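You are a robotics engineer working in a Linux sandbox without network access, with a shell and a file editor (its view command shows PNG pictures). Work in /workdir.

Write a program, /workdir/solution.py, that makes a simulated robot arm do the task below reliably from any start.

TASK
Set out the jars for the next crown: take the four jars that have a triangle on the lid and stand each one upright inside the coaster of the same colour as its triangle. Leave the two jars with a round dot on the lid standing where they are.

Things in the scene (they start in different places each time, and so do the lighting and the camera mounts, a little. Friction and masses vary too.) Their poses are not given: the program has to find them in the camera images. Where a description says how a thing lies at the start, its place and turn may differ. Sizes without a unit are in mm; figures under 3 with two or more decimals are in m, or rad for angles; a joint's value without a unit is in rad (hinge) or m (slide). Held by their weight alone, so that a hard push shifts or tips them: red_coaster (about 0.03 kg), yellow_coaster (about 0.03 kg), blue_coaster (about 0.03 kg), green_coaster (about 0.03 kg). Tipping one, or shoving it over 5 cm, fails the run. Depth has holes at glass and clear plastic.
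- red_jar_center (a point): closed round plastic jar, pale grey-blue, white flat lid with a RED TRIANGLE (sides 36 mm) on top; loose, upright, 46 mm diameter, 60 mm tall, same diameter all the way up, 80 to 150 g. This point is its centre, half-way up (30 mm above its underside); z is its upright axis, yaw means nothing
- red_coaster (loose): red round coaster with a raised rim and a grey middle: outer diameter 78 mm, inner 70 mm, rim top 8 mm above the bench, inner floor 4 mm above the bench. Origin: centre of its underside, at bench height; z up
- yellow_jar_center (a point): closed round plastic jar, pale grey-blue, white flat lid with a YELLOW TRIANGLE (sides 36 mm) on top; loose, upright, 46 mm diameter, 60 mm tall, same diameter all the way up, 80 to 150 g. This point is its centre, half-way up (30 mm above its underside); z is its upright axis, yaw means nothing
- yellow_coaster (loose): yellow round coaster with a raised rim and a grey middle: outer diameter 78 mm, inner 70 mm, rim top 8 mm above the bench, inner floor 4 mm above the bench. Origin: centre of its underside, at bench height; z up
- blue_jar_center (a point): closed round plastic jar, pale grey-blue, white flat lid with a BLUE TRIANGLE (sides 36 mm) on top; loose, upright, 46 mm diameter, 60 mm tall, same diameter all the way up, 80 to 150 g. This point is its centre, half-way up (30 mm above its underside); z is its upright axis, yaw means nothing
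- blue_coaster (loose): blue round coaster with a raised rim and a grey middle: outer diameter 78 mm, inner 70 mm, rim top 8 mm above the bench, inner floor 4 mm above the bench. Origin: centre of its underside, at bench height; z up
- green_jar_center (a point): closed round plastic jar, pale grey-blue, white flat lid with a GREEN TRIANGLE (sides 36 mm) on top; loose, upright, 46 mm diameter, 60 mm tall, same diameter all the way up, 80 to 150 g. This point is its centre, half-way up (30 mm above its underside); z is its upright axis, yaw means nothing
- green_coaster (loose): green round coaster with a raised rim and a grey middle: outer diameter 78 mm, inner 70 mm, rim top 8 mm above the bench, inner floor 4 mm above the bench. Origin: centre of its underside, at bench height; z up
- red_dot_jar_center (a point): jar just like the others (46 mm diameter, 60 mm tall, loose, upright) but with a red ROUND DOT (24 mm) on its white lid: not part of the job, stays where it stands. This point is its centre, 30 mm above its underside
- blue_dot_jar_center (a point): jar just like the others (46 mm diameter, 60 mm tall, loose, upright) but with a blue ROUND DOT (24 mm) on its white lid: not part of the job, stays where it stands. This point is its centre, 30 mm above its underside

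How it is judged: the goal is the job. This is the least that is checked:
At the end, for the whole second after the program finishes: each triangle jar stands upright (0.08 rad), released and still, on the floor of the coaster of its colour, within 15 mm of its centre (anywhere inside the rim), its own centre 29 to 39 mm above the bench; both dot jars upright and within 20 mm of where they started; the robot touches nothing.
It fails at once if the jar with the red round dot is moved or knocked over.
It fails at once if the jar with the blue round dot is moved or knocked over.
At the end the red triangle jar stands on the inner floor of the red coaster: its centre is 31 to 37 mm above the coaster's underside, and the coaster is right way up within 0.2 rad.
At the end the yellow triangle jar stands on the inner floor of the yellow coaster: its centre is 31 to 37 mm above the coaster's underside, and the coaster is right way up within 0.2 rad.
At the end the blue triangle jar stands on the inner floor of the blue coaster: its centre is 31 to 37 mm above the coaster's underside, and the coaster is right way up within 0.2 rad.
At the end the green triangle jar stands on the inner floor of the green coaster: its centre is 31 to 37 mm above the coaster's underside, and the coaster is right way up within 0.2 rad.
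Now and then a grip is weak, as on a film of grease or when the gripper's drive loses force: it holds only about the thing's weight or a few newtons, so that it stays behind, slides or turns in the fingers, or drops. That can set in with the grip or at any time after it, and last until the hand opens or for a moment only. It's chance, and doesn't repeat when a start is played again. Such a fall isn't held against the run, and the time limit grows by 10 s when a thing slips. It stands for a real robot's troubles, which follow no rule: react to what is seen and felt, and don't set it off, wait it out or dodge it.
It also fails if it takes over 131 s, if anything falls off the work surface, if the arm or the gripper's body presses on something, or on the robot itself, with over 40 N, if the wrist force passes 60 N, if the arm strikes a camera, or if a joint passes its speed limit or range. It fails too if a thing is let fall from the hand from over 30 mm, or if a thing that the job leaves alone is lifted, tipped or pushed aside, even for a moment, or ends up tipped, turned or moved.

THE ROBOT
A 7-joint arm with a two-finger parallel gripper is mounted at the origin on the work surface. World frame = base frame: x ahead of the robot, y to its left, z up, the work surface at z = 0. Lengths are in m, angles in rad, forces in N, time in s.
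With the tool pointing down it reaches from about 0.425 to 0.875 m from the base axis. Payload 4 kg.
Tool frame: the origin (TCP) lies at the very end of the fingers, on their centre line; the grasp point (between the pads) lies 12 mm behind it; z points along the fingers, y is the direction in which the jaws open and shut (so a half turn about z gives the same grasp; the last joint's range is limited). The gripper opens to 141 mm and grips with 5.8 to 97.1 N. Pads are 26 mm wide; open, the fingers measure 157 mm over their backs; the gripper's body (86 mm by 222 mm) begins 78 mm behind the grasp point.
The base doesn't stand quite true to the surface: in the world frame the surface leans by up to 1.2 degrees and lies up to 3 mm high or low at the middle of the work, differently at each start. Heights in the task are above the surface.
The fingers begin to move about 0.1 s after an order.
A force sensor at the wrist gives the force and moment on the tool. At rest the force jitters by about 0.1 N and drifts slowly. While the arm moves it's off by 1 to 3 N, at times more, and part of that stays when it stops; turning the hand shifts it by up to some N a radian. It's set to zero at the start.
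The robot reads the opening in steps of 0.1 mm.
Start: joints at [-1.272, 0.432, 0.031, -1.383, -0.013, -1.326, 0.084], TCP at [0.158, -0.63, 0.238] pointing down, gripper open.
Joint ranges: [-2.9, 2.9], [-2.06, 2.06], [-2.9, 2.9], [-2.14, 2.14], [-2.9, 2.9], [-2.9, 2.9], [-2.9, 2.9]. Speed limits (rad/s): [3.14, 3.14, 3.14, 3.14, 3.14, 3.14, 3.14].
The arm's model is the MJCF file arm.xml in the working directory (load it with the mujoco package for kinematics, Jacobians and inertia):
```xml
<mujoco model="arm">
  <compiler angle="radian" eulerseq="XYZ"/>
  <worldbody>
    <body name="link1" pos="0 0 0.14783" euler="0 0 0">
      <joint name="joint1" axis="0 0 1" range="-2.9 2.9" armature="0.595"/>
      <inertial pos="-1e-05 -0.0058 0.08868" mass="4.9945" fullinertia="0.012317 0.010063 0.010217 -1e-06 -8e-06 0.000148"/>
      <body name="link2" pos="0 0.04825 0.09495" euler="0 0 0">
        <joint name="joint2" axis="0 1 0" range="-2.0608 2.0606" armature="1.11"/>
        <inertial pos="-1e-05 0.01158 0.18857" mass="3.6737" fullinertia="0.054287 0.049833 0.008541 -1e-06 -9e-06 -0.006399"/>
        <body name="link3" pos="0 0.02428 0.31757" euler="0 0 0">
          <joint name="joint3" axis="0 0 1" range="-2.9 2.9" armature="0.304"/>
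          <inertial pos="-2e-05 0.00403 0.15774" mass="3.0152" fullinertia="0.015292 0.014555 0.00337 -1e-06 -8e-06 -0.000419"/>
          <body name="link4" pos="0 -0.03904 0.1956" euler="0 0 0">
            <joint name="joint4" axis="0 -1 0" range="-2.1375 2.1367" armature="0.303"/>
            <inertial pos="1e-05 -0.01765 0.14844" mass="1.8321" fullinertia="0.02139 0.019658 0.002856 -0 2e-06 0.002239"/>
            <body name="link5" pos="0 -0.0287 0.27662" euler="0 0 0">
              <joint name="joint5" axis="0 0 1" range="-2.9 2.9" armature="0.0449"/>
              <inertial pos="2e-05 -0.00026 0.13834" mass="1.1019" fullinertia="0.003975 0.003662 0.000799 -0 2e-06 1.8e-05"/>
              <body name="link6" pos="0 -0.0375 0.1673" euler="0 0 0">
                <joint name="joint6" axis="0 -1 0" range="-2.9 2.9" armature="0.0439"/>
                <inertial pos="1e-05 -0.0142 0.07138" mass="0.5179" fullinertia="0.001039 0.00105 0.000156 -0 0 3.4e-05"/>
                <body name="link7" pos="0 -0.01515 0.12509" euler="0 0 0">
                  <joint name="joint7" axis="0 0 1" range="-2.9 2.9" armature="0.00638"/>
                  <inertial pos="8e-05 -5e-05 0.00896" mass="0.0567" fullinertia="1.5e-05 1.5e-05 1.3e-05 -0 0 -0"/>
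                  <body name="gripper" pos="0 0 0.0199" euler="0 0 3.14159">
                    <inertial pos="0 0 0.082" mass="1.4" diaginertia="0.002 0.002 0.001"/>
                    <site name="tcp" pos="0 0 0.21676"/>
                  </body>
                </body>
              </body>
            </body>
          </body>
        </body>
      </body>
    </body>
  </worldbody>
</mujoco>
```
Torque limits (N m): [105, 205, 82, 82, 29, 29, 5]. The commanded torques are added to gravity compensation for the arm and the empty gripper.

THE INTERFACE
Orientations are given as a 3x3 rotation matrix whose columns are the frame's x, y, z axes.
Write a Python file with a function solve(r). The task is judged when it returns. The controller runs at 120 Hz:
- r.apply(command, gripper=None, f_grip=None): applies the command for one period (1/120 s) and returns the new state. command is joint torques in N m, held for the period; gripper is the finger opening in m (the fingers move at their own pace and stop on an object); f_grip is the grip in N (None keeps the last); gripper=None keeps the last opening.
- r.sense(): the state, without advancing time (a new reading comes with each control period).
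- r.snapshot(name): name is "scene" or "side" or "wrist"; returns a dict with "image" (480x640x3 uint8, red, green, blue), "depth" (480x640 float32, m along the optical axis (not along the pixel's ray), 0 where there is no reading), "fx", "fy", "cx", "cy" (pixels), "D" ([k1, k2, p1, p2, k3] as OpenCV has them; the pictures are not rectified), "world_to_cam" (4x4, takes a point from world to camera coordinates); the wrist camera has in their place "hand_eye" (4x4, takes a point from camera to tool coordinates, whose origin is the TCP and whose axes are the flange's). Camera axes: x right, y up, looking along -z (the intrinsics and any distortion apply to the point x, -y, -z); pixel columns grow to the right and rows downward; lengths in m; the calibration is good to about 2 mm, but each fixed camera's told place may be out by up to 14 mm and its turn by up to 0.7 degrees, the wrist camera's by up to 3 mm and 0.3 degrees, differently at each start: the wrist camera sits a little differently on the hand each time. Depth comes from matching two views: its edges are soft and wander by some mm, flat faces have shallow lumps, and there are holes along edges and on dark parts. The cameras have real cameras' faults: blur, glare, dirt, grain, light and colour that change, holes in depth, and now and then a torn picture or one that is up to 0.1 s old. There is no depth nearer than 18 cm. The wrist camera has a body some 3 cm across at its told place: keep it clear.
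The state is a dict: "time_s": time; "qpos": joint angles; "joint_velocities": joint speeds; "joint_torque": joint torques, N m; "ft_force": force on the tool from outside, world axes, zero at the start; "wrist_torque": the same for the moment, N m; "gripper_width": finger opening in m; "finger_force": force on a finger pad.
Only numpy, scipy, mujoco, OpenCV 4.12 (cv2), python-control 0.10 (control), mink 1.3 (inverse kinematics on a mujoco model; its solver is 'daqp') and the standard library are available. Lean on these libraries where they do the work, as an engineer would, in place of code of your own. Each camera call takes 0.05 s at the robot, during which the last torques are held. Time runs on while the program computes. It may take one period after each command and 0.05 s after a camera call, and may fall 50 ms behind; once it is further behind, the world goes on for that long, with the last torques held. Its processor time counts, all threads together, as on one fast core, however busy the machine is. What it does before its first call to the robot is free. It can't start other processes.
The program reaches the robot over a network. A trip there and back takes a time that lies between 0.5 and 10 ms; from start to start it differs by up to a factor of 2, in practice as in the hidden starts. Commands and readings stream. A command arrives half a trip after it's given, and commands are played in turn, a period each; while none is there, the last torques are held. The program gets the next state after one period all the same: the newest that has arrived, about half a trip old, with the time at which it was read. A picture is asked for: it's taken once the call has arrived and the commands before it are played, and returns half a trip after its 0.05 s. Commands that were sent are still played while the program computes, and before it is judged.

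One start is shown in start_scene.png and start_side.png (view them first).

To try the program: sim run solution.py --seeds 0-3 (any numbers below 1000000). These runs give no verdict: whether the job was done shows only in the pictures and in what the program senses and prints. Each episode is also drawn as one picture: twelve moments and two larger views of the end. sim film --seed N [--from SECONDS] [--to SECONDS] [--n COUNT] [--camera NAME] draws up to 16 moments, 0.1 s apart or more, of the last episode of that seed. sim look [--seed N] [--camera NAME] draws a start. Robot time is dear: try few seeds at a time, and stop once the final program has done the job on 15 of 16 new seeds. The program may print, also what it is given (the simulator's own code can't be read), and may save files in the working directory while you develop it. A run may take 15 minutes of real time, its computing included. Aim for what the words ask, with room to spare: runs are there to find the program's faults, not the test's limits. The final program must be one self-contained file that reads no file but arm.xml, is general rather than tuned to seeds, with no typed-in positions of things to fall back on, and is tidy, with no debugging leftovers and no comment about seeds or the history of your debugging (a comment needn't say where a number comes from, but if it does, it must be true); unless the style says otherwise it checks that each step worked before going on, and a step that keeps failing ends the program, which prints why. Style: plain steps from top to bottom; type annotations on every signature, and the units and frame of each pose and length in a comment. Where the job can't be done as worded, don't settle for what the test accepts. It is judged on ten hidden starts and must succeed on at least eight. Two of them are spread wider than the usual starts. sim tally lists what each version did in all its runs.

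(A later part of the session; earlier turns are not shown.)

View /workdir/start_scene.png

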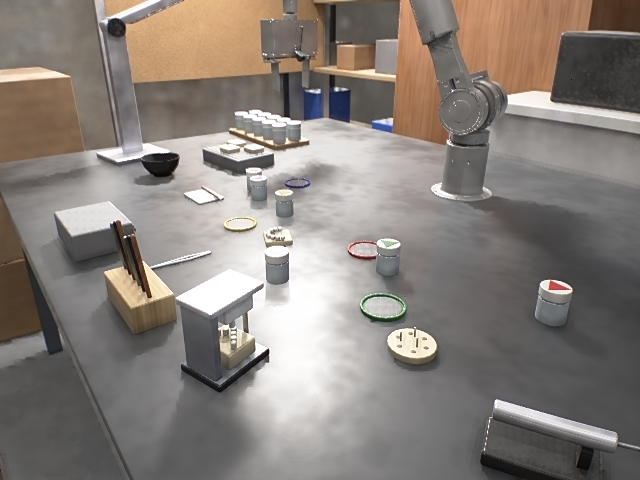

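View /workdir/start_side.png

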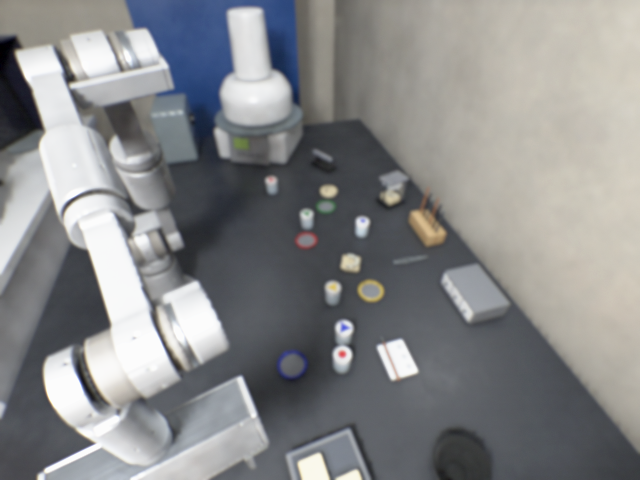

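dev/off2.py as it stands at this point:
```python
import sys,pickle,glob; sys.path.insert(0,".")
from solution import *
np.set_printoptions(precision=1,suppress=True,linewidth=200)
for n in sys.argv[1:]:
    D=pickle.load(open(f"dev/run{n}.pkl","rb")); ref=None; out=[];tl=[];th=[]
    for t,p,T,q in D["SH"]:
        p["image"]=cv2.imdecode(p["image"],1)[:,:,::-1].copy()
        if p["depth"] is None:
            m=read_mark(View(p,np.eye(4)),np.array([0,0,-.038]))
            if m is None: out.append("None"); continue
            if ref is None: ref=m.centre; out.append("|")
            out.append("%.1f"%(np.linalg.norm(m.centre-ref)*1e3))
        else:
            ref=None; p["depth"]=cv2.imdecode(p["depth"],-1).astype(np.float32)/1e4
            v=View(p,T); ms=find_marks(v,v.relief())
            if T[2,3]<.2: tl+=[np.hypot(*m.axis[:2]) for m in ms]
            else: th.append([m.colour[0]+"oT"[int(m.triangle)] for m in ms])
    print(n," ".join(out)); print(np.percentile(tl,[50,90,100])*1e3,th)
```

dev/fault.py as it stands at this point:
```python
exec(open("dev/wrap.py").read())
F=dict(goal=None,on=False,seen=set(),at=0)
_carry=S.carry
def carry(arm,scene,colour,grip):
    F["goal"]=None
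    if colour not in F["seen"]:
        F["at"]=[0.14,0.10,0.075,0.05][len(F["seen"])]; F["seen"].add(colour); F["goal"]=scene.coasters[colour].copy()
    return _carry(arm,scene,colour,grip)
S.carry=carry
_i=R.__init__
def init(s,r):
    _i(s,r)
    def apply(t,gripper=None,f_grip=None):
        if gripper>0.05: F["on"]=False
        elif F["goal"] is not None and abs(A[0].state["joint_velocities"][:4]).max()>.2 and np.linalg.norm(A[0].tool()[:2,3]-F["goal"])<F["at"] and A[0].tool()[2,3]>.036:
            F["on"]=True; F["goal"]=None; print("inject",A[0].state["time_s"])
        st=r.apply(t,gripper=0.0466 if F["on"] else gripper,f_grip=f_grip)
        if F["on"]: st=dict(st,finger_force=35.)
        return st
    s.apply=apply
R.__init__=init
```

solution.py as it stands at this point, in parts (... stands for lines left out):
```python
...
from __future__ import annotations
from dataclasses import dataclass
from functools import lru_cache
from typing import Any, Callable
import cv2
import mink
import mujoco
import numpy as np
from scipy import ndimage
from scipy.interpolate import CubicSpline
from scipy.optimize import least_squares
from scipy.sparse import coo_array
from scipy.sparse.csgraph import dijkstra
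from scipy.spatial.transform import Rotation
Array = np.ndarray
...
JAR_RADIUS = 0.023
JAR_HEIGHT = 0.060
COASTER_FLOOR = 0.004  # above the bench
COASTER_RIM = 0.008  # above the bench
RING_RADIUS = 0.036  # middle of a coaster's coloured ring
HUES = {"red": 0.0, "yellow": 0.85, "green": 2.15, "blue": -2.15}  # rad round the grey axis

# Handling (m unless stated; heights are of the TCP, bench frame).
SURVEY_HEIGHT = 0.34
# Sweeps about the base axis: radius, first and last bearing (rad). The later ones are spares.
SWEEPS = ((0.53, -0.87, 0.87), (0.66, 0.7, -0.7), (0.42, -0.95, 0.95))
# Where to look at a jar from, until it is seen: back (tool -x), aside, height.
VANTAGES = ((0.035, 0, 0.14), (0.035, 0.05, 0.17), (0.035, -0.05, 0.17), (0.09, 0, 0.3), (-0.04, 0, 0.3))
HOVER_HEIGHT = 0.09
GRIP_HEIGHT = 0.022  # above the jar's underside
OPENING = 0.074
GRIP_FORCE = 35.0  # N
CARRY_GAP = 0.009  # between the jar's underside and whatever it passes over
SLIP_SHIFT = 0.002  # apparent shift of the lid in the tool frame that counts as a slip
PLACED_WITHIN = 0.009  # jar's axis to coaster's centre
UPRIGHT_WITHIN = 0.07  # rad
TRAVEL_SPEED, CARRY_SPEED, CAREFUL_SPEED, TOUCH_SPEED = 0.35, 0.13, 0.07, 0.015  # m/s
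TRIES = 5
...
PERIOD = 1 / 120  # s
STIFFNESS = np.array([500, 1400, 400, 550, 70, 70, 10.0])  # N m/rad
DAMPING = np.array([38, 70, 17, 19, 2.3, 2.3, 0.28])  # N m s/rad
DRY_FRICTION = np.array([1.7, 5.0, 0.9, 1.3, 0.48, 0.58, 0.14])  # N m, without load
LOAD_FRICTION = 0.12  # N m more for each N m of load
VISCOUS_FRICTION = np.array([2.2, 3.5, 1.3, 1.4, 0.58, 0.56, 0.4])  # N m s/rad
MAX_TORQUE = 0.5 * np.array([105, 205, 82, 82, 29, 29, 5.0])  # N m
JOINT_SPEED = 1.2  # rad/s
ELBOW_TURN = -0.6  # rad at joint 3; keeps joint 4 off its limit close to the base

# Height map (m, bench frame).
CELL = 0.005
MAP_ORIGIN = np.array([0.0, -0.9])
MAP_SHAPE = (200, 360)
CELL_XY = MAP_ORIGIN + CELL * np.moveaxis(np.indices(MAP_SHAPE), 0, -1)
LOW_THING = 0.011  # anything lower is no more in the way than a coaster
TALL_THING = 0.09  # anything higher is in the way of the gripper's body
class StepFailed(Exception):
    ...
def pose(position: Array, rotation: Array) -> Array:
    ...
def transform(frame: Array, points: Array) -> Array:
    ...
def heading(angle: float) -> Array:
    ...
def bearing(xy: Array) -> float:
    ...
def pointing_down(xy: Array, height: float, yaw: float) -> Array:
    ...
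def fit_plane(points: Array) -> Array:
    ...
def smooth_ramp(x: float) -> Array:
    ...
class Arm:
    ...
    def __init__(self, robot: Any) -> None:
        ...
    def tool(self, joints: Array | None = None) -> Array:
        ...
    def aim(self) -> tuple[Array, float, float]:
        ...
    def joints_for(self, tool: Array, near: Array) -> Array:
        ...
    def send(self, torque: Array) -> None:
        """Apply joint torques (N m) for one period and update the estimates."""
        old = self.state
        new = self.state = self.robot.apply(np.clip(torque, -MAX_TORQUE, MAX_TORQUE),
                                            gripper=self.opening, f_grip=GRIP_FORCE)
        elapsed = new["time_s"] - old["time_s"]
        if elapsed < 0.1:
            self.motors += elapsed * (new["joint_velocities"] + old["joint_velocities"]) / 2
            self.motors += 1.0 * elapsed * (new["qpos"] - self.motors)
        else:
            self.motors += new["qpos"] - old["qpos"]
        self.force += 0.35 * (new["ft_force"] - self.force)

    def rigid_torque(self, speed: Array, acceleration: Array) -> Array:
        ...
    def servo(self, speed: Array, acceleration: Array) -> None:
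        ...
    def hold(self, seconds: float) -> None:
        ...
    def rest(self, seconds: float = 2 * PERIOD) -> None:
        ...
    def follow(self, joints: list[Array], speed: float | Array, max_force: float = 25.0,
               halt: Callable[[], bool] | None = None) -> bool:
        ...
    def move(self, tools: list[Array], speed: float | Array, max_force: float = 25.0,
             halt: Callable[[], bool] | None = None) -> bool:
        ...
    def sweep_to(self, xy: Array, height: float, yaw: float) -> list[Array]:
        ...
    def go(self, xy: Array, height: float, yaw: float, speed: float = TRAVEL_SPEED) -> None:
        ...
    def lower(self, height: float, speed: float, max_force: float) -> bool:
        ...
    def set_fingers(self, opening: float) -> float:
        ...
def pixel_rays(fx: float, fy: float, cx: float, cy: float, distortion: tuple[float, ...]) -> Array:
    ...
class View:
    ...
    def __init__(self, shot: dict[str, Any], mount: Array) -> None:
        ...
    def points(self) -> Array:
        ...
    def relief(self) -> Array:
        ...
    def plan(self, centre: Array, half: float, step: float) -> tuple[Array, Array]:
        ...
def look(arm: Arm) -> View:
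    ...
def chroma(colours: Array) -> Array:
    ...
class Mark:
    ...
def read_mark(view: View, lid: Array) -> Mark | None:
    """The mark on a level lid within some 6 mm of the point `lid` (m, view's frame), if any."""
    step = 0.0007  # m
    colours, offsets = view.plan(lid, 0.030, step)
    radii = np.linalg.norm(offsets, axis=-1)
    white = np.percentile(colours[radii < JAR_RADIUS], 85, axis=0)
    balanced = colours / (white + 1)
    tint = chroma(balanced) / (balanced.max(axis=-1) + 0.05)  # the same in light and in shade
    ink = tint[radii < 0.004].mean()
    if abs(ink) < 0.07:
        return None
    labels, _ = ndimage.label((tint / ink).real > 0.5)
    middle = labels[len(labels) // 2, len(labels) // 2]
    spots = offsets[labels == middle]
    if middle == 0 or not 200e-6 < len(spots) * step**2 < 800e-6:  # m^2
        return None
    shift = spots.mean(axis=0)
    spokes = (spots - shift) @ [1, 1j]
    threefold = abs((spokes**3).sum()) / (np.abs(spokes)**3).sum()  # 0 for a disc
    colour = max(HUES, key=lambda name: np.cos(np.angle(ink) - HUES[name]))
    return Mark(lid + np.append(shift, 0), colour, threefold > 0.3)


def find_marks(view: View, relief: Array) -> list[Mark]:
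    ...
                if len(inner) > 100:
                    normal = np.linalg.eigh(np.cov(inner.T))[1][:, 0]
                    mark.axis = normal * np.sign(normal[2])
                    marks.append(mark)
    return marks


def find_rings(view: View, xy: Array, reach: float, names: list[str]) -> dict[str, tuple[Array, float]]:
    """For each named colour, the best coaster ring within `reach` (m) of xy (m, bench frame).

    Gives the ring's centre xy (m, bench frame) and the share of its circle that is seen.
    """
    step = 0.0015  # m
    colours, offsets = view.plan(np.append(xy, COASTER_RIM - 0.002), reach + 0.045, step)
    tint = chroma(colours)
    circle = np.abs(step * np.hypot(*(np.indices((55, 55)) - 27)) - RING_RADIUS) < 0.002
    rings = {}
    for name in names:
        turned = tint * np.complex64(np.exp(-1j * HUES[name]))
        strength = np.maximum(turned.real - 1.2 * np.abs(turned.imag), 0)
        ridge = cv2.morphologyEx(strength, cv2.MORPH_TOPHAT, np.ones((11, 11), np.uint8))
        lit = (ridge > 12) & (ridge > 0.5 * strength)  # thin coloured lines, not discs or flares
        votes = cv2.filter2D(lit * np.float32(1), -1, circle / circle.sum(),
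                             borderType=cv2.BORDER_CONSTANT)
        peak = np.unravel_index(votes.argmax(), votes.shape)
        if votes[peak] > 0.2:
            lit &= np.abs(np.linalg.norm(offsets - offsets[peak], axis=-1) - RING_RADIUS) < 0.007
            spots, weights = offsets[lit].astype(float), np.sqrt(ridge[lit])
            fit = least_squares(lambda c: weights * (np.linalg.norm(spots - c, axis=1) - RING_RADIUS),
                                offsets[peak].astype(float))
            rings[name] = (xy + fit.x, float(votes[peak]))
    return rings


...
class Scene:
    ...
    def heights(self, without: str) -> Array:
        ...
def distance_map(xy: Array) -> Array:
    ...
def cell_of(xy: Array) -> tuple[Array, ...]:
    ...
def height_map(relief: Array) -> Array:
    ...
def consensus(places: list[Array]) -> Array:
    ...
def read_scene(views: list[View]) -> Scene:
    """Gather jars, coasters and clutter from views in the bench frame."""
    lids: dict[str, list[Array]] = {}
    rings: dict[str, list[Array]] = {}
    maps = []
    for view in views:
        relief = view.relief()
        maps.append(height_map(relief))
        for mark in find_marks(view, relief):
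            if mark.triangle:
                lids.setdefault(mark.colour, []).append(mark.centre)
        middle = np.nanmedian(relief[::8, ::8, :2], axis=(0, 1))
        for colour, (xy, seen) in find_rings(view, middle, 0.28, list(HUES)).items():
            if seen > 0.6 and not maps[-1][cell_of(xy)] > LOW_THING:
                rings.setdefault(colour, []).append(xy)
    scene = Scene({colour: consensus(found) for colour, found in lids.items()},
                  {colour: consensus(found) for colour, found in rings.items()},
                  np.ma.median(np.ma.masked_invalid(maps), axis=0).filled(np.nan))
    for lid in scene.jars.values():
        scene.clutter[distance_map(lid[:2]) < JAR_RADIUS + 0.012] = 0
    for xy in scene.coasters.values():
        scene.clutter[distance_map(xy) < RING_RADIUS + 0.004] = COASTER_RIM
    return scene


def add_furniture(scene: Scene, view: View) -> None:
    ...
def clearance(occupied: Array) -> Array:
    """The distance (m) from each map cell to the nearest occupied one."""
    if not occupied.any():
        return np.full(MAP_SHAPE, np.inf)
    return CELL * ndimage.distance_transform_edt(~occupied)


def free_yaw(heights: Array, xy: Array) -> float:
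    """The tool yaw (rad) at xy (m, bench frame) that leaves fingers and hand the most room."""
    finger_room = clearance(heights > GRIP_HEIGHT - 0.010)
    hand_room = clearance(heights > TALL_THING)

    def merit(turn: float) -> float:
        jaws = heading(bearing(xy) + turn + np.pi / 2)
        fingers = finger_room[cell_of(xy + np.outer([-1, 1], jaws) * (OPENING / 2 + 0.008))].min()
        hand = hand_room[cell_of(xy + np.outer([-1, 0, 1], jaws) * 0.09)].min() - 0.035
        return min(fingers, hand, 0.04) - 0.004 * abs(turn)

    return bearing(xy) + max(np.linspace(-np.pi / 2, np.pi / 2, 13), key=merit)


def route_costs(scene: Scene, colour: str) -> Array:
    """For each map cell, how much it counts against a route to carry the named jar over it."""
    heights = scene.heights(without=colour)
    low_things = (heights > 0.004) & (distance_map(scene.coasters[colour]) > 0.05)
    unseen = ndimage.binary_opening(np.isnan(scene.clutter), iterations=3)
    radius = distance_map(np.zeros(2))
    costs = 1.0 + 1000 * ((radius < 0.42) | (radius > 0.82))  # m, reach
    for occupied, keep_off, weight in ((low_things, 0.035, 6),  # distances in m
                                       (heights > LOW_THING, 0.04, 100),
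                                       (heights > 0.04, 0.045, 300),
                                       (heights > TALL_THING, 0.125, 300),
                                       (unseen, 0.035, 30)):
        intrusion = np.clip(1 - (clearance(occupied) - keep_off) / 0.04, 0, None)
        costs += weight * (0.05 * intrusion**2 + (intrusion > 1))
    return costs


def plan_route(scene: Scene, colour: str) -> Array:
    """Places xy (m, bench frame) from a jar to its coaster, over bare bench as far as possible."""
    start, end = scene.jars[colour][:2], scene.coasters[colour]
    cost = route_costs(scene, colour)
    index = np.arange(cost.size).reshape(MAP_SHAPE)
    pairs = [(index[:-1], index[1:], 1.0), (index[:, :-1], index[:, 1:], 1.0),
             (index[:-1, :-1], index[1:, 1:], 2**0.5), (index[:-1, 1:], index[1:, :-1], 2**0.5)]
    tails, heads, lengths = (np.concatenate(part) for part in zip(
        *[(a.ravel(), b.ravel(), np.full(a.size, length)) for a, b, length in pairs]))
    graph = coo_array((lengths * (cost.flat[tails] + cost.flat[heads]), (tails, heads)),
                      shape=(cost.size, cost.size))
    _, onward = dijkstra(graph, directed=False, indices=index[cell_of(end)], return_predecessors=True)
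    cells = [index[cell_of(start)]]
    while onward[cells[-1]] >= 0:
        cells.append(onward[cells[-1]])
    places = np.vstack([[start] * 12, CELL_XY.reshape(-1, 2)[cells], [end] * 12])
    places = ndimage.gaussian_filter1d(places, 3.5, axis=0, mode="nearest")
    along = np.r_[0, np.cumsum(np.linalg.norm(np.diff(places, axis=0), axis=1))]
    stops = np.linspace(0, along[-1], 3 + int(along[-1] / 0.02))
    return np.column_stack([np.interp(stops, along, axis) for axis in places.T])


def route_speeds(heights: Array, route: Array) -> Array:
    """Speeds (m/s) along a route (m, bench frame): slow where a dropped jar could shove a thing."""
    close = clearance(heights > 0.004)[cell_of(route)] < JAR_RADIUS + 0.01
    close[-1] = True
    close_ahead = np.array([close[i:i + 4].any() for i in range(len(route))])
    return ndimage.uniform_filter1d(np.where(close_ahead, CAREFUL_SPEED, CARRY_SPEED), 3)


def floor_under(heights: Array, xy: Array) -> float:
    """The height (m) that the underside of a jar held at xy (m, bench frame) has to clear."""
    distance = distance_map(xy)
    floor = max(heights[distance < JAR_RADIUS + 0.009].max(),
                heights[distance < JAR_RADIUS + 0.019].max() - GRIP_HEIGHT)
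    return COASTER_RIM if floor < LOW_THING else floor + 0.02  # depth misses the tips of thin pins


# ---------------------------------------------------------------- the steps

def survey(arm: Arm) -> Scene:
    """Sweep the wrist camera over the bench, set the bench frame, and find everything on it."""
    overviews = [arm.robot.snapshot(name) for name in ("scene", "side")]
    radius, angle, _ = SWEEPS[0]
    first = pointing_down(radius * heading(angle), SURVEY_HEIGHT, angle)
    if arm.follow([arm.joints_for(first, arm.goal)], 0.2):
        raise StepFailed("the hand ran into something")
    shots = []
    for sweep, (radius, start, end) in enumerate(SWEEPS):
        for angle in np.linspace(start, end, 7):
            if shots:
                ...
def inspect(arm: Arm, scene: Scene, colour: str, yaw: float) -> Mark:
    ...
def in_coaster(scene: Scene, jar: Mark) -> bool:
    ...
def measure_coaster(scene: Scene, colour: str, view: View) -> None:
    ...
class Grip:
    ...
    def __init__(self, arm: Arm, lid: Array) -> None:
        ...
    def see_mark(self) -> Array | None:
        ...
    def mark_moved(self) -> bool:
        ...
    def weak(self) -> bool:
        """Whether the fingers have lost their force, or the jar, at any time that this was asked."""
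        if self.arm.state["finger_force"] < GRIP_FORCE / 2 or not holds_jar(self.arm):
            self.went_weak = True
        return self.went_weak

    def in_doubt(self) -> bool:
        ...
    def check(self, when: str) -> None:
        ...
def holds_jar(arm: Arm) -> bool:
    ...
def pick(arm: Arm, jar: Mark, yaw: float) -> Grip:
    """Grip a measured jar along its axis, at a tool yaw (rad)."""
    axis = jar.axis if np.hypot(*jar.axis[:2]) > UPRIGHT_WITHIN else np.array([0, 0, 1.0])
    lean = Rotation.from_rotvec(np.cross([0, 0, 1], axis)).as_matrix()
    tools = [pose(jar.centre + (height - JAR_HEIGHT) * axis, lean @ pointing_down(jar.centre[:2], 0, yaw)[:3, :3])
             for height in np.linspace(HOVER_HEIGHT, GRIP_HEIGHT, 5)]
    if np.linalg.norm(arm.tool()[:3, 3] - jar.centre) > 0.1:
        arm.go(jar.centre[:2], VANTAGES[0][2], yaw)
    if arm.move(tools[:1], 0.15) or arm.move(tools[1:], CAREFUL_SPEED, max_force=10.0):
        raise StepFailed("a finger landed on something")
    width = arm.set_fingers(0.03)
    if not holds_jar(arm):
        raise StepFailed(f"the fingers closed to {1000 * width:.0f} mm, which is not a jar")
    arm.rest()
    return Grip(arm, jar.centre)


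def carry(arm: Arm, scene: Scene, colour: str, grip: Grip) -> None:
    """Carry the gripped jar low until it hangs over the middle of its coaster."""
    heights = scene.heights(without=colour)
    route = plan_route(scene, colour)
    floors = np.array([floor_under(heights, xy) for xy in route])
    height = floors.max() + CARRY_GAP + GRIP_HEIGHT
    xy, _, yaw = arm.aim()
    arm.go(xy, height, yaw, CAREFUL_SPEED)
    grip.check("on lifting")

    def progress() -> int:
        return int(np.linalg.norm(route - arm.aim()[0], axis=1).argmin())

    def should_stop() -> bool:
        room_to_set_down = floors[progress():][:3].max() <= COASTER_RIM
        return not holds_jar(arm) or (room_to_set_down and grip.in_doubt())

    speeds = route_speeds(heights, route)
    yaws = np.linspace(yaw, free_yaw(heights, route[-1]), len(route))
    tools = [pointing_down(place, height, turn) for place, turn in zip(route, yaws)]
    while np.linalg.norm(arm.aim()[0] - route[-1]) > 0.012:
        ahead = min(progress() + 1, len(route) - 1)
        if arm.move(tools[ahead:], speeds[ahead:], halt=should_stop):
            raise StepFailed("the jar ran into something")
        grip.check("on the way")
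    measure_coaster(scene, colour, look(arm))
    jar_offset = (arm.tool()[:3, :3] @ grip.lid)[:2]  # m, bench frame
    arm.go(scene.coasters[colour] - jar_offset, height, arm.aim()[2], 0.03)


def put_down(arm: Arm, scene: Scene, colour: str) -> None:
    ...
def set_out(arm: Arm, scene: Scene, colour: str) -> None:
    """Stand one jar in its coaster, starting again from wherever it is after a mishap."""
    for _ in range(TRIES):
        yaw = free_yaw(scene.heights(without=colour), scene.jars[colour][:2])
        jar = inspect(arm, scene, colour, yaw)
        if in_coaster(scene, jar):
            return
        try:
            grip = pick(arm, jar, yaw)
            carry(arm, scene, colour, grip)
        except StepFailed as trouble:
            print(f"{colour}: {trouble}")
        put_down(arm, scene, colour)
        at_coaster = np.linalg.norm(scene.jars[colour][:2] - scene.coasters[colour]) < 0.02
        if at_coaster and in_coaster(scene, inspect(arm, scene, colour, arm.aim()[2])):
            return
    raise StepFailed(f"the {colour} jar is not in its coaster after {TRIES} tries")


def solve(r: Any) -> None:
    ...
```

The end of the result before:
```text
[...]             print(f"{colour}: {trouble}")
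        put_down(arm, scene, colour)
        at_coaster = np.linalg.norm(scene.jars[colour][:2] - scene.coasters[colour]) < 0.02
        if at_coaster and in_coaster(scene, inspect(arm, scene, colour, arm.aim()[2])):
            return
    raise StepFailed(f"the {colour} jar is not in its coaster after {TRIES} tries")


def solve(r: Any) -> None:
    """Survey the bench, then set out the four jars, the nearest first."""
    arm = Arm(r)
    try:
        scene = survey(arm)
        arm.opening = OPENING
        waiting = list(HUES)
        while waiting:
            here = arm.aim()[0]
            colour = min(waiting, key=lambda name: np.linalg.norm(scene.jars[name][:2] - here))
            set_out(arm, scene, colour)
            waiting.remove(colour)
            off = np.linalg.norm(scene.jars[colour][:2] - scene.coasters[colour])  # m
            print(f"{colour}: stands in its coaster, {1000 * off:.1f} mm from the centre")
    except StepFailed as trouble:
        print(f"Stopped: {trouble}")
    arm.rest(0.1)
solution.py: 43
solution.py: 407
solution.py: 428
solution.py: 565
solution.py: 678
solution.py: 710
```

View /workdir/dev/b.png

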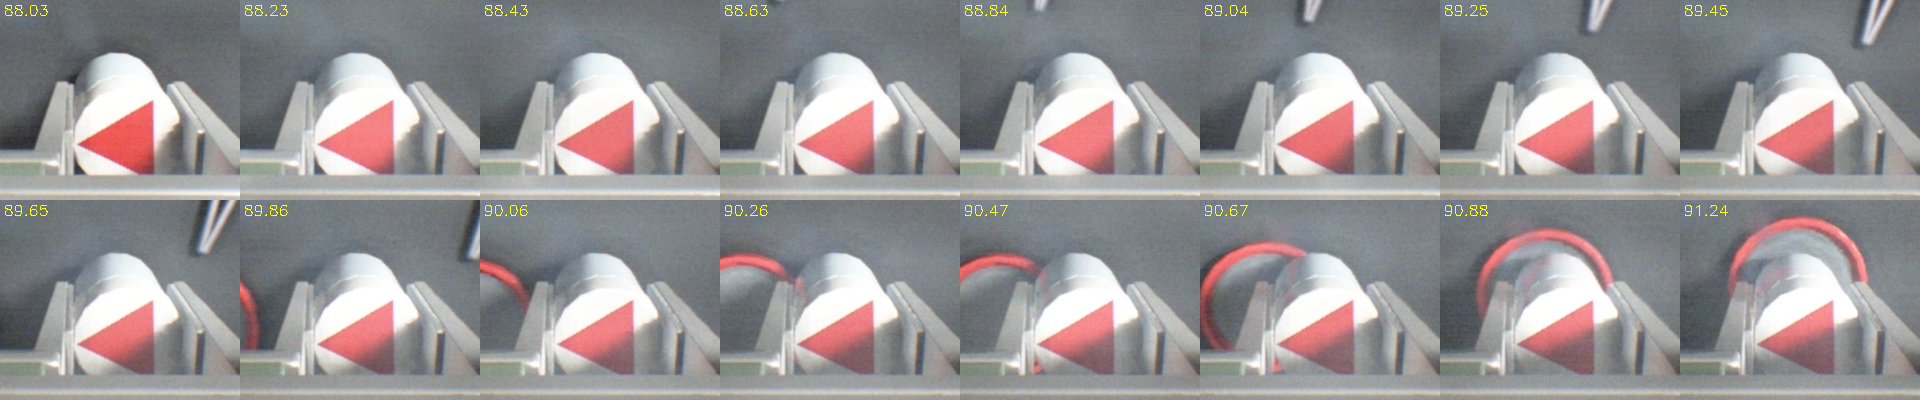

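```bash
cd /workdir; export PYTHONPATH=$PYTHONPATH:.:dev; python - <<'E'
s=open("solution.py").read()
def rep(a,b):
    global s
    assert s.count(a)==1,(s.count(a),a)
    s=s.replace(a,b)
rep("(tint / ink).real > 0.5)","(tint / ink).real > 0.35)")
rep("(0.035, -0.05, 0.17), (0.09, 0, 0.3), (-0.04, 0, 0.3))","(0.035, -0.05, 0.17),\n            (0.08, 0, 0.3), (-0.04, 0, 0.3))")
rep("TRIES = 5\n","TRY_TURNS = (0.0, 0.0, 0.8, -0.8, 1.4)  # rad; preferred tool yaw off the bearing, for each try\n")
rep("""        if elapsed < 0.1:
""","""        if elapsed < 0.1:  # s; feedback on the links alone would hunt across the play
""")
rep("self.motors += 1.0 * elapsed * (new[\"qpos\"] - self.motors)","self.motors += elapsed / PLAY_TIME * (new[\"qpos\"] - self.motors)")
rep("JOINT_SPEED = 1.2","PLAY_TIME = 1.0  # s over which the motor angles' estimate settles on the measured angles\nJOINT_SPEED = 1.2")
rep('''def free_yaw(heights: Array, xy: Array) -> float:
    """The tool yaw (rad) at xy (m, bench frame) that leaves fingers and hand the most room."""
''','''def free_yaw(heights: Array, xy: Array, preferred_turn: float = 0.0) -> float:
    """The tool yaw (rad) at xy (m, bench frame) that leaves fingers and hand the most room.

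    Where there is room enough, it is the bearing of xy plus preferred_turn (rad).
    """
''')
rep("0.004 * abs(turn)","0.004 * abs(turn - preferred_turn)")
rep("""    for _ in range(TRIES):
        yaw = free_yaw(scene.heights(without=colour), scene.jars[colour][:2])""","""    for turn in TRY_TURNS:
        yaw = free_yaw(scene.heights(without=colour), scene.jars[colour][:2], turn)""")
rep("after {TRIES} tries","after {len(TRY_TURNS)} tries")
rep("def find_rings(view: View, xy: Array, reach: float, names: list[str]) -> dict[str, tuple[Array, float]]:","def find_rings(view: View, xy: Array, reach: float,\n               names: list[str]) -> dict[str, tuple[Array, float]]:")
rep("""            fit = least_squares(lambda c: weights * (np.linalg.norm(spots - c, axis=1) - RING_RADIUS),
                                offsets[peak].astype(float))""","""            fit = least_squares(
                lambda centre: weights * (np.linalg.norm(spots - centre, axis=1) - RING_RADIUS),
                offsets[peak].astype(float))""")
rep("indices=index[cell_of(end)], return_predecessors=True)","indices=index[cell_of(end)],\n                         return_predecessors=True)")
rep("Whether the fingers have lost their force, or the jar, at any time that this was asked.","Whether the fingers have been found to lose their force, or the jar.")
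rep("""    lean = Rotation.from_rotvec(np.cross([0, 0, 1], axis)).as_matrix()
    tools = [pose(jar.centre + (height - JAR_HEIGHT) * axis, lean @ pointing_down(jar.centre[:2], 0, yaw)[:3, :3])
""","""    lean = Rotation.from_rotvec(np.cross([0, 0, 1], axis)).as_matrix()
    rotation = lean @ pointing_down(jar.centre[:2], 0, yaw)[:3, :3]
    tools = [pose(jar.centre + (height - JAR_HEIGHT) * axis, rotation)  # bench frame
""")
rep("jar.centre) > 0.1:\n","jar.centre) > 0.1:  # m; seen from afar\n")
rep("""        for colour, (xy, seen) in find_rings(view, middle, 0.28, list(HUES)).items():
            if seen > 0.6 and not maps[-1][cell_of(xy)] > LOW_THING:
""","""        found = find_rings(view, middle, 0.28, list(HUES))
        for colour, (xy, seen) in found.items():
            fringe = any(np.linalg.norm(other - xy) < 0.02 and more > seen  # of another ring
                         for other, more in found.values())
            if seen > 0.6 and not fringe and not maps[-1][cell_of(xy)] > LOW_THING:
""")
rep("""{colour: consensus(found) for colour, found in lids.items()},
                  {colour: consensus(found) for colour, found in rings.items()},""","""{colour: consensus(places) for colour, places in lids.items()},
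                  {colour: consensus(places) for colour, places in rings.items()},""")
a=s.index("    heights = scene.heights(without=colour)\n    route = plan_route"); b=s.index("    def progress")
s=s[:a]+'''    heights = scene.heights(without=colour)
    route = plan_route(scene, colour)
    floors = route_floors(heights, route)
    speeds = route_speeds(heights, route)
    levels = floors + CARRY_GAP + GRIP_HEIGHT  # m, of the TCP, bench frame
    xy, _, yaw = arm.aim()
    yaws = np.linspace(yaw, free_yaw(heights, route[-1]), len(route))
    tools = [pointing_down(*stop) for stop in zip(route, levels, yaws)]

    arm.go(xy, levels[0], yaw, CAREFUL_SPEED)
    grip.check("on lifting")

'''+s[b:]
rep("floors[progress():][:3].max() <= COASTER_RIM","floors[progress():][:3].max() < LOW_THING")
rep("""    speeds = route_speeds(heights, route)
    yaws = np.linspace(yaw, free_yaw(heights, route[-1]), len(route))
    tools = [pointing_down(place, height, turn) for place, turn in zip(route, yaws)]
    while np.linalg.norm(arm.aim()[0] - route[-1]) > 0.012:
""","""    while np.linalg.norm(arm.aim()[0] - route[-1]) > 0.012:  # m; again after a false alarm
""")
rep("""        grip.check("on the way")
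""","""        grip.check("on the way")

""")
rep("jar_offset, height, arm.aim()[2], 0.03)","jar_offset, levels[-1], arm.aim()[2], 0.03)")
a=s.index("def floor_under"); b=s.index("# ---------------------------------------------------------------- the steps")
s=s[:a]+'''def floor_under(heights: Array, xy: Array) -> float:
    """The height (m) that the underside of a jar held at xy (m, bench frame) has to clear."""
    distance = distance_map(xy)
    under_jar = heights[distance < JAR_RADIUS + 0.009].max()
    under_fingers = heights[distance < JAR_RADIUS + 0.019].max()
    floor = max(under_jar, under_fingers - GRIP_HEIGHT)
    return COASTER_RIM if floor < LOW_THING else floor + 0.02  # depth misses the tips of thin pins


def route_floors(heights: Array, route: Array) -> Array:
    """The heights (m) to clear along a route (m, bench frame), rising gently and in good time."""
    floors = ndimage.maximum_filter1d([floor_under(heights, xy) for xy in route], 7)
    return ndimage.convolve1d(floors, np.array([1, 2, 3, 2, 1]) / 9, mode="nearest")


'''+s[b:]
open("solution.py","w").write(s)
E
awk 'length>100{print FILENAME": "FNR}' solution.py; python dev/off2.py 1 7 6 | cut -c1-900; cat > dev/reach.py <<'E'
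from solution import *
class R:
    def sense(s): return {"qpos":np.array([.4,.4,-.6,-1.6,.5,-1,0]),"gripper_width":0}
a=Arm(R())
for r in(.39,.41,.425,.75,.8,.84):
  for turn in(-1.57,0,1.57):
    out=[]
    for back,aside,h in VANTAGES+((0,0,.02),):
        try: q=a.joints_for(pointing_down(np.array([r,0])-back*heading(turn)+aside*heading(turn+np.pi/2),h,turn),a.goal); out.append("%.1f/%.1f"%(q[2],q[6]))
        except StepFailed: out.append("NO")
    print(r,turn,out)
E
python dev/reach.py
cat > dev/high.py <<'E'
exec(open("dev/wrap.py").read())
S.route_costs=lambda sc,c: 1.0+1000*(S.distance_map(np.zeros(2))<0.43)
_rs=S.read_scene
def rs(v):
    sc=_rs(v); print(len(v),{k:(x*1e3).round() for k,x in sc.jars.items()})
    if len(v)<21: sc.jars.pop("red")
    return sc
S.read_scene=rs
E
sim run dev/high.py --seeds 4; sim run dev/fault.py --seeds 4
```

```text
1 | 0.0 0.0 0.0 0.0 0.1 0.4 0.0 0.1 0.3 0.3 0.3 0.3 | 0.0 0.0 0.0 0.0 0.1 0.0 0.1 0.4 0.1 0.1 0.1 0.2 0.2 0.2 0.3 0.2 0.3 0.2 0.2 0.3 0.3 0.2 0.2 | 0.0 0.0 0.1 0.0 0.0 0.1 0.1 0.2 0.3 0.3 0.3 | 0.0 0.0 0.1 8.4 8.4 | 0.0 0.0 0.0 0.0 0.1 0.1 0.1 0.1 0.1 0.1 0.1 0.1 0.2 0.2 | 0.0 0.0 0.0 0.0 0.0 0.0 0.1 0.1 0.3 0.3 0.3 0.3
[ 5.8  9.5 11.6] [['rT', 'ro', 'bT'], ['bT', 'ro', 'rT'], ['bT', 'ro', 'gT', 'rT'], ['gT', 'bT', 'ro', 'bo', 'yT'], ['gT', 'bo', 'bT', 'yT'], ['bo', 'gT'], ['bo']]
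7 | 0.0 0.1 0.0 0.1 0.1 0.1 0.0 0.1 0.1 0.0 0.2 0.1 0.1 0.1 0.1 0.0 0.1 | 0.0 0.1 0.0 0.2 0.1 0.0 0.1 0.0 0.0 0.1 0.1 0.1 0.2 0.2 0.1 0.2 0.2 0.1 0.2 0.1 0.2 0.1 0.1 0.2 0.1 0.1 0.2 0.2 0.2 0.2 0.1 0.2 0.2 0.0 0.1 0.2 0.0 0.1 0.0 0.0 0.1 0.1 0.1 0.1 0.2 0.2 0.2 0.1 0.1 0.2 0.2 0.1 0.1 | 0.0 0.0 0.1 0.0 0.1 0.1 0.1 0.1 0.0 0.0 0.1 0.0 0.0 0.0 0.0 0.1 0.0 0.0 0.0 0.0 0.1 0.1 0.1 0.2 0.2 0.2 0.3 0.4 0.3 0.2 0.3 0.2 0.1 0.2 0.6 0.0 0.1 0.1 0.8 0.1 0.2 | 0.0 0.1 0.0 0.3 | 0.0 0.1 0.1 0.0 0.0 0.1 0.1 0.0 0.0 0.1 0.1 0.1 0.1 0.1 0.1 0.1 0.1 0.1 0.1 0.0 0.1 0.1 0.1 0.1 0.1 0.0 0.1 0.1 0.0 0.0 0.0 0.1 0.0 0.1 0.1 0.1 0.0 0.1 0.2 0.2 0.3 0.4 0.4 0.5 0.5 0.6 0.5 0.5 0.5 0.5 0.4 0.5 0.4
[ 8.8 12.7 18.3] [['rT', 'gT'], ['rT', 'bT', 'gT'], ['bT', 'gT', 'ro', 'yT'], ['bT', 'ro', 'bo', 'yT', 'gT'], ['ro', 'bo'], ['ro'], ['ro']]
6 | 0.0 0.1 0.1 0.4 0.5 0.4 0.4 0.3 0.3 0.5 0.4 0.5 0.5 0.2 0.2 0.1 0.4 0.7 0.7 0.7 0.6 0.2 0.3 0.3 0.3 0.3 0.1 0.7 0.7 0.6 0.6 0.1 0.4 0.2 0.2 0.2 0.3 0.3 | 0.0 0.0 0.0 0.7 0.7 0.7 0.5 0.1 0.1 0.1 0.1 0.1 0.1 0.1 0.2 0.2 0.3 0.4 0.6 0.5 0.5 0.6 0.6 0.6 0.6 0.6 0.6 0.7 0.7 0.7 | 0.0 0.0 0.1 0.0 | 0.0 0.0 0.0 0.0 0.0 0.0 0.0 0.2 0.2 0.2 0.0 0.0 0.0 0.0 0.0 0.0 0.0 0.0 0.1 0.2 0.2 0.2 0.1 0.1 0.1 0.1 0.0 0.1 0.1 0.0 0.1 0.0 0.0 0.1 0.0 | 0.0 0.0 0.0 0.0 0.0 0.0 0.0 0.1 0.1 0.3 0.3 0.1 0.1 0.1 0.2 0.1 0.2 0.2 0.2 0.3 0.2 0.2 0.3 0.3 0.2 0.2 0.3 0.3
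[ 6.1 10.1 14.5] [['ro', 'bo'], ['ro', 'bo'], ['ro', 'bo'], ['gT', 'bo', 'rT'], ['gT', 'yT', 'bT', 'rT'], ['gT', 'yT', 'bT'], ['yT', 'gT', 'bT']]
0.39 -1.57 ['-0.6/1.7', '-0.6/1.6', '-0.8/1.9', '-0.6/1.9', '-0.6/1.6', '-0.9/1.1']
0.39 0 ['-0.9/0.0', '-0.6/0.3', '-0.6/0.0', '-0.6/0.4', '-0.6/0.1', '-0.9/-0.5']
0.39 1.57 ['-0.6/-1.6', '-0.8/-1.5', '-0.6/-1.7', '-0.6/-1.6', '-0.6/-1.3', '-0.9/-2.1']
0.41 -1.57 ['-0.6/1.6', '-0.6/1.6', '-0.6/1.8', '-0.6/1.9', '-0.6/1.6', '-0.7/1.3']
0.41 0 ['-0.6/0.1', '-0.6/0.2', '-0.6/-0.0', '-0.6/0.4', '-0.6/0.0', '-0.7/-0.3']
0.41 1.57 ['-0.6/-1.7', '-0.6/-1.5', '-0.6/-1.7', '-0.6/-1.7', '-0.6/-1.4', '-0.7/-1.9']
0.425 -1.57 ['-0.6/1.6', '-0.6/1.6', '-0.6/1.8', '-0.6/1.8', '-0.6/1.6', '-0.6/1.3']
0.425 0 ['-0.6/0.0', '-0.6/0.2', '-0.6/-0.1', '-0.6/0.3', '-0.6/0.0', '-0.6/-0.3']
0.425 1.57 ['-0.6/-1.7', '-0.6/-1.6', '-0.6/-1.7', '-0.6/-1.7', '-0.6/-1.4', '-0.6/-1.8']
0.75 -1.57 ['-0.6/1.4', '-0.6/1.5', '-0.6/1.4', '-0.6/1.5', '-0.6/1.4', '-0.6/1.3']
0.75 0 ['-0.6/-0.2', '-0.6/-0.1', '-0.6/-0.3', '-0.6/-0.1', '-0.6/-0.1', '-0.6/-0.3']
0.75 1.57 ['-0.6/-1.8', '-0.6/-1.8', '-0.6/-1.8', '-0.6/-1.8', '-0.6/-1.6', '-0.6/-1.8']
0.8 -1.57 ['-0.6/1.4', '-0.6/1.5', '-0.6/1.4', '-0.6/1.6', '-0.6/1.4', '-0.6/1.3']
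0.8 0 ['-0.6/-0.2', '-0.6/-0.1', '-0.6/-0.2', '-0.6/-0.1', '-0.6/-0.0', '-0.6/-0.2']
0.8 1.57 ['-0.6/-1.8', '-0.6/-1.8', '-0.6/-1.7', '-0.6/-1.8', '-0.6/-1.6', '-0.6/-1.8']
0.84 -1.57 ['-0.6/1.5', '-0.6/1.6', '-0.6/1.4', '-0.6/1.6', '-0.6/1.5', '-0.6/1.4']
0.84 0 ['-0.6/-0.2', '-0.6/-0.1', '-0.6/-0.2', '-0.6/-0.1', 'NO', '-0.6/-0.2']
0.84 1.57 ['-0.6/-1.8', '-0.6/-1.8', '-0.6/-1.7', '-0.6/-1.7', '-0.6/-1.6', '-0.6/-1.8']
seed 4: ran (112.83 s, 6.19 s of it while the program computed)
  peaks (forces smoothed over 0.04 s; joint_speed as a share of its limit): {'wrist_N': 6.63, 'joint_speed': 0.44}
  printed:
    7 {'yellow': array([602., -88.,  60.]), 'red': array([ 492., -116.,   60.]), 'green': array([506., 230.,  60.]), 'blue': array([396., 265.,  60.])}
    14 {'yellow': array([602., -88.,  60.]), 'red': array([ 492., -117.,   60.]), 'green': array([506., 230.,  60.]), 'blue': array([396., 265.,  60.])}
    21 {'yellow': array([602., -88.,  60.]), 'red': array([ 492., -116.,   60.]), 'green': array([506., 230.,  60.]), 'blue': array([396., 266.,  60.])}
    blue: stands in its coaster, 2.1 mm from the centre
    red: stands in its coaster, 1.6 mm from the centre
    yellow: the jar slipped on lifting
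    yellow: stands in its coaster, 3.6 mm from the centre
    green: stands in its coaster, 1.8 mm from the centre
    log 8 t=111.2 mark shift mm p50/p95/max [0.24 0.64 0.65] none 2
seed 4 drawn, picture: /workdir/pics/film_25_4.png
1 run
seed 4: ran (94.72 s, 1.52 s of it while the program computed)
  peaks (forces smoothed over 0.04 s; joint_speed as a share of its limit): {'wrist_N': 7.81, 'joint_speed': 0.44}
  printed:
    inject 22.325
    blue: the jar slipped on the way
    blue: stands in its coaster, 2.2 mm from the centre
    red: stands in its coaster, 1.5 mm from the centre
    yellow: the jar slipped on lifting
    yellow: stands in its coaster, 2.2 mm from the centre
    green: stands in its coaster, 2.2 mm from the centre
    log 9 t=93.0 mark shift mm p50/p95/max [0.11 0.82 5.92] none 0
seed 4 drawn, picture: /workdir/pics/film_26_4.png
1 run
```

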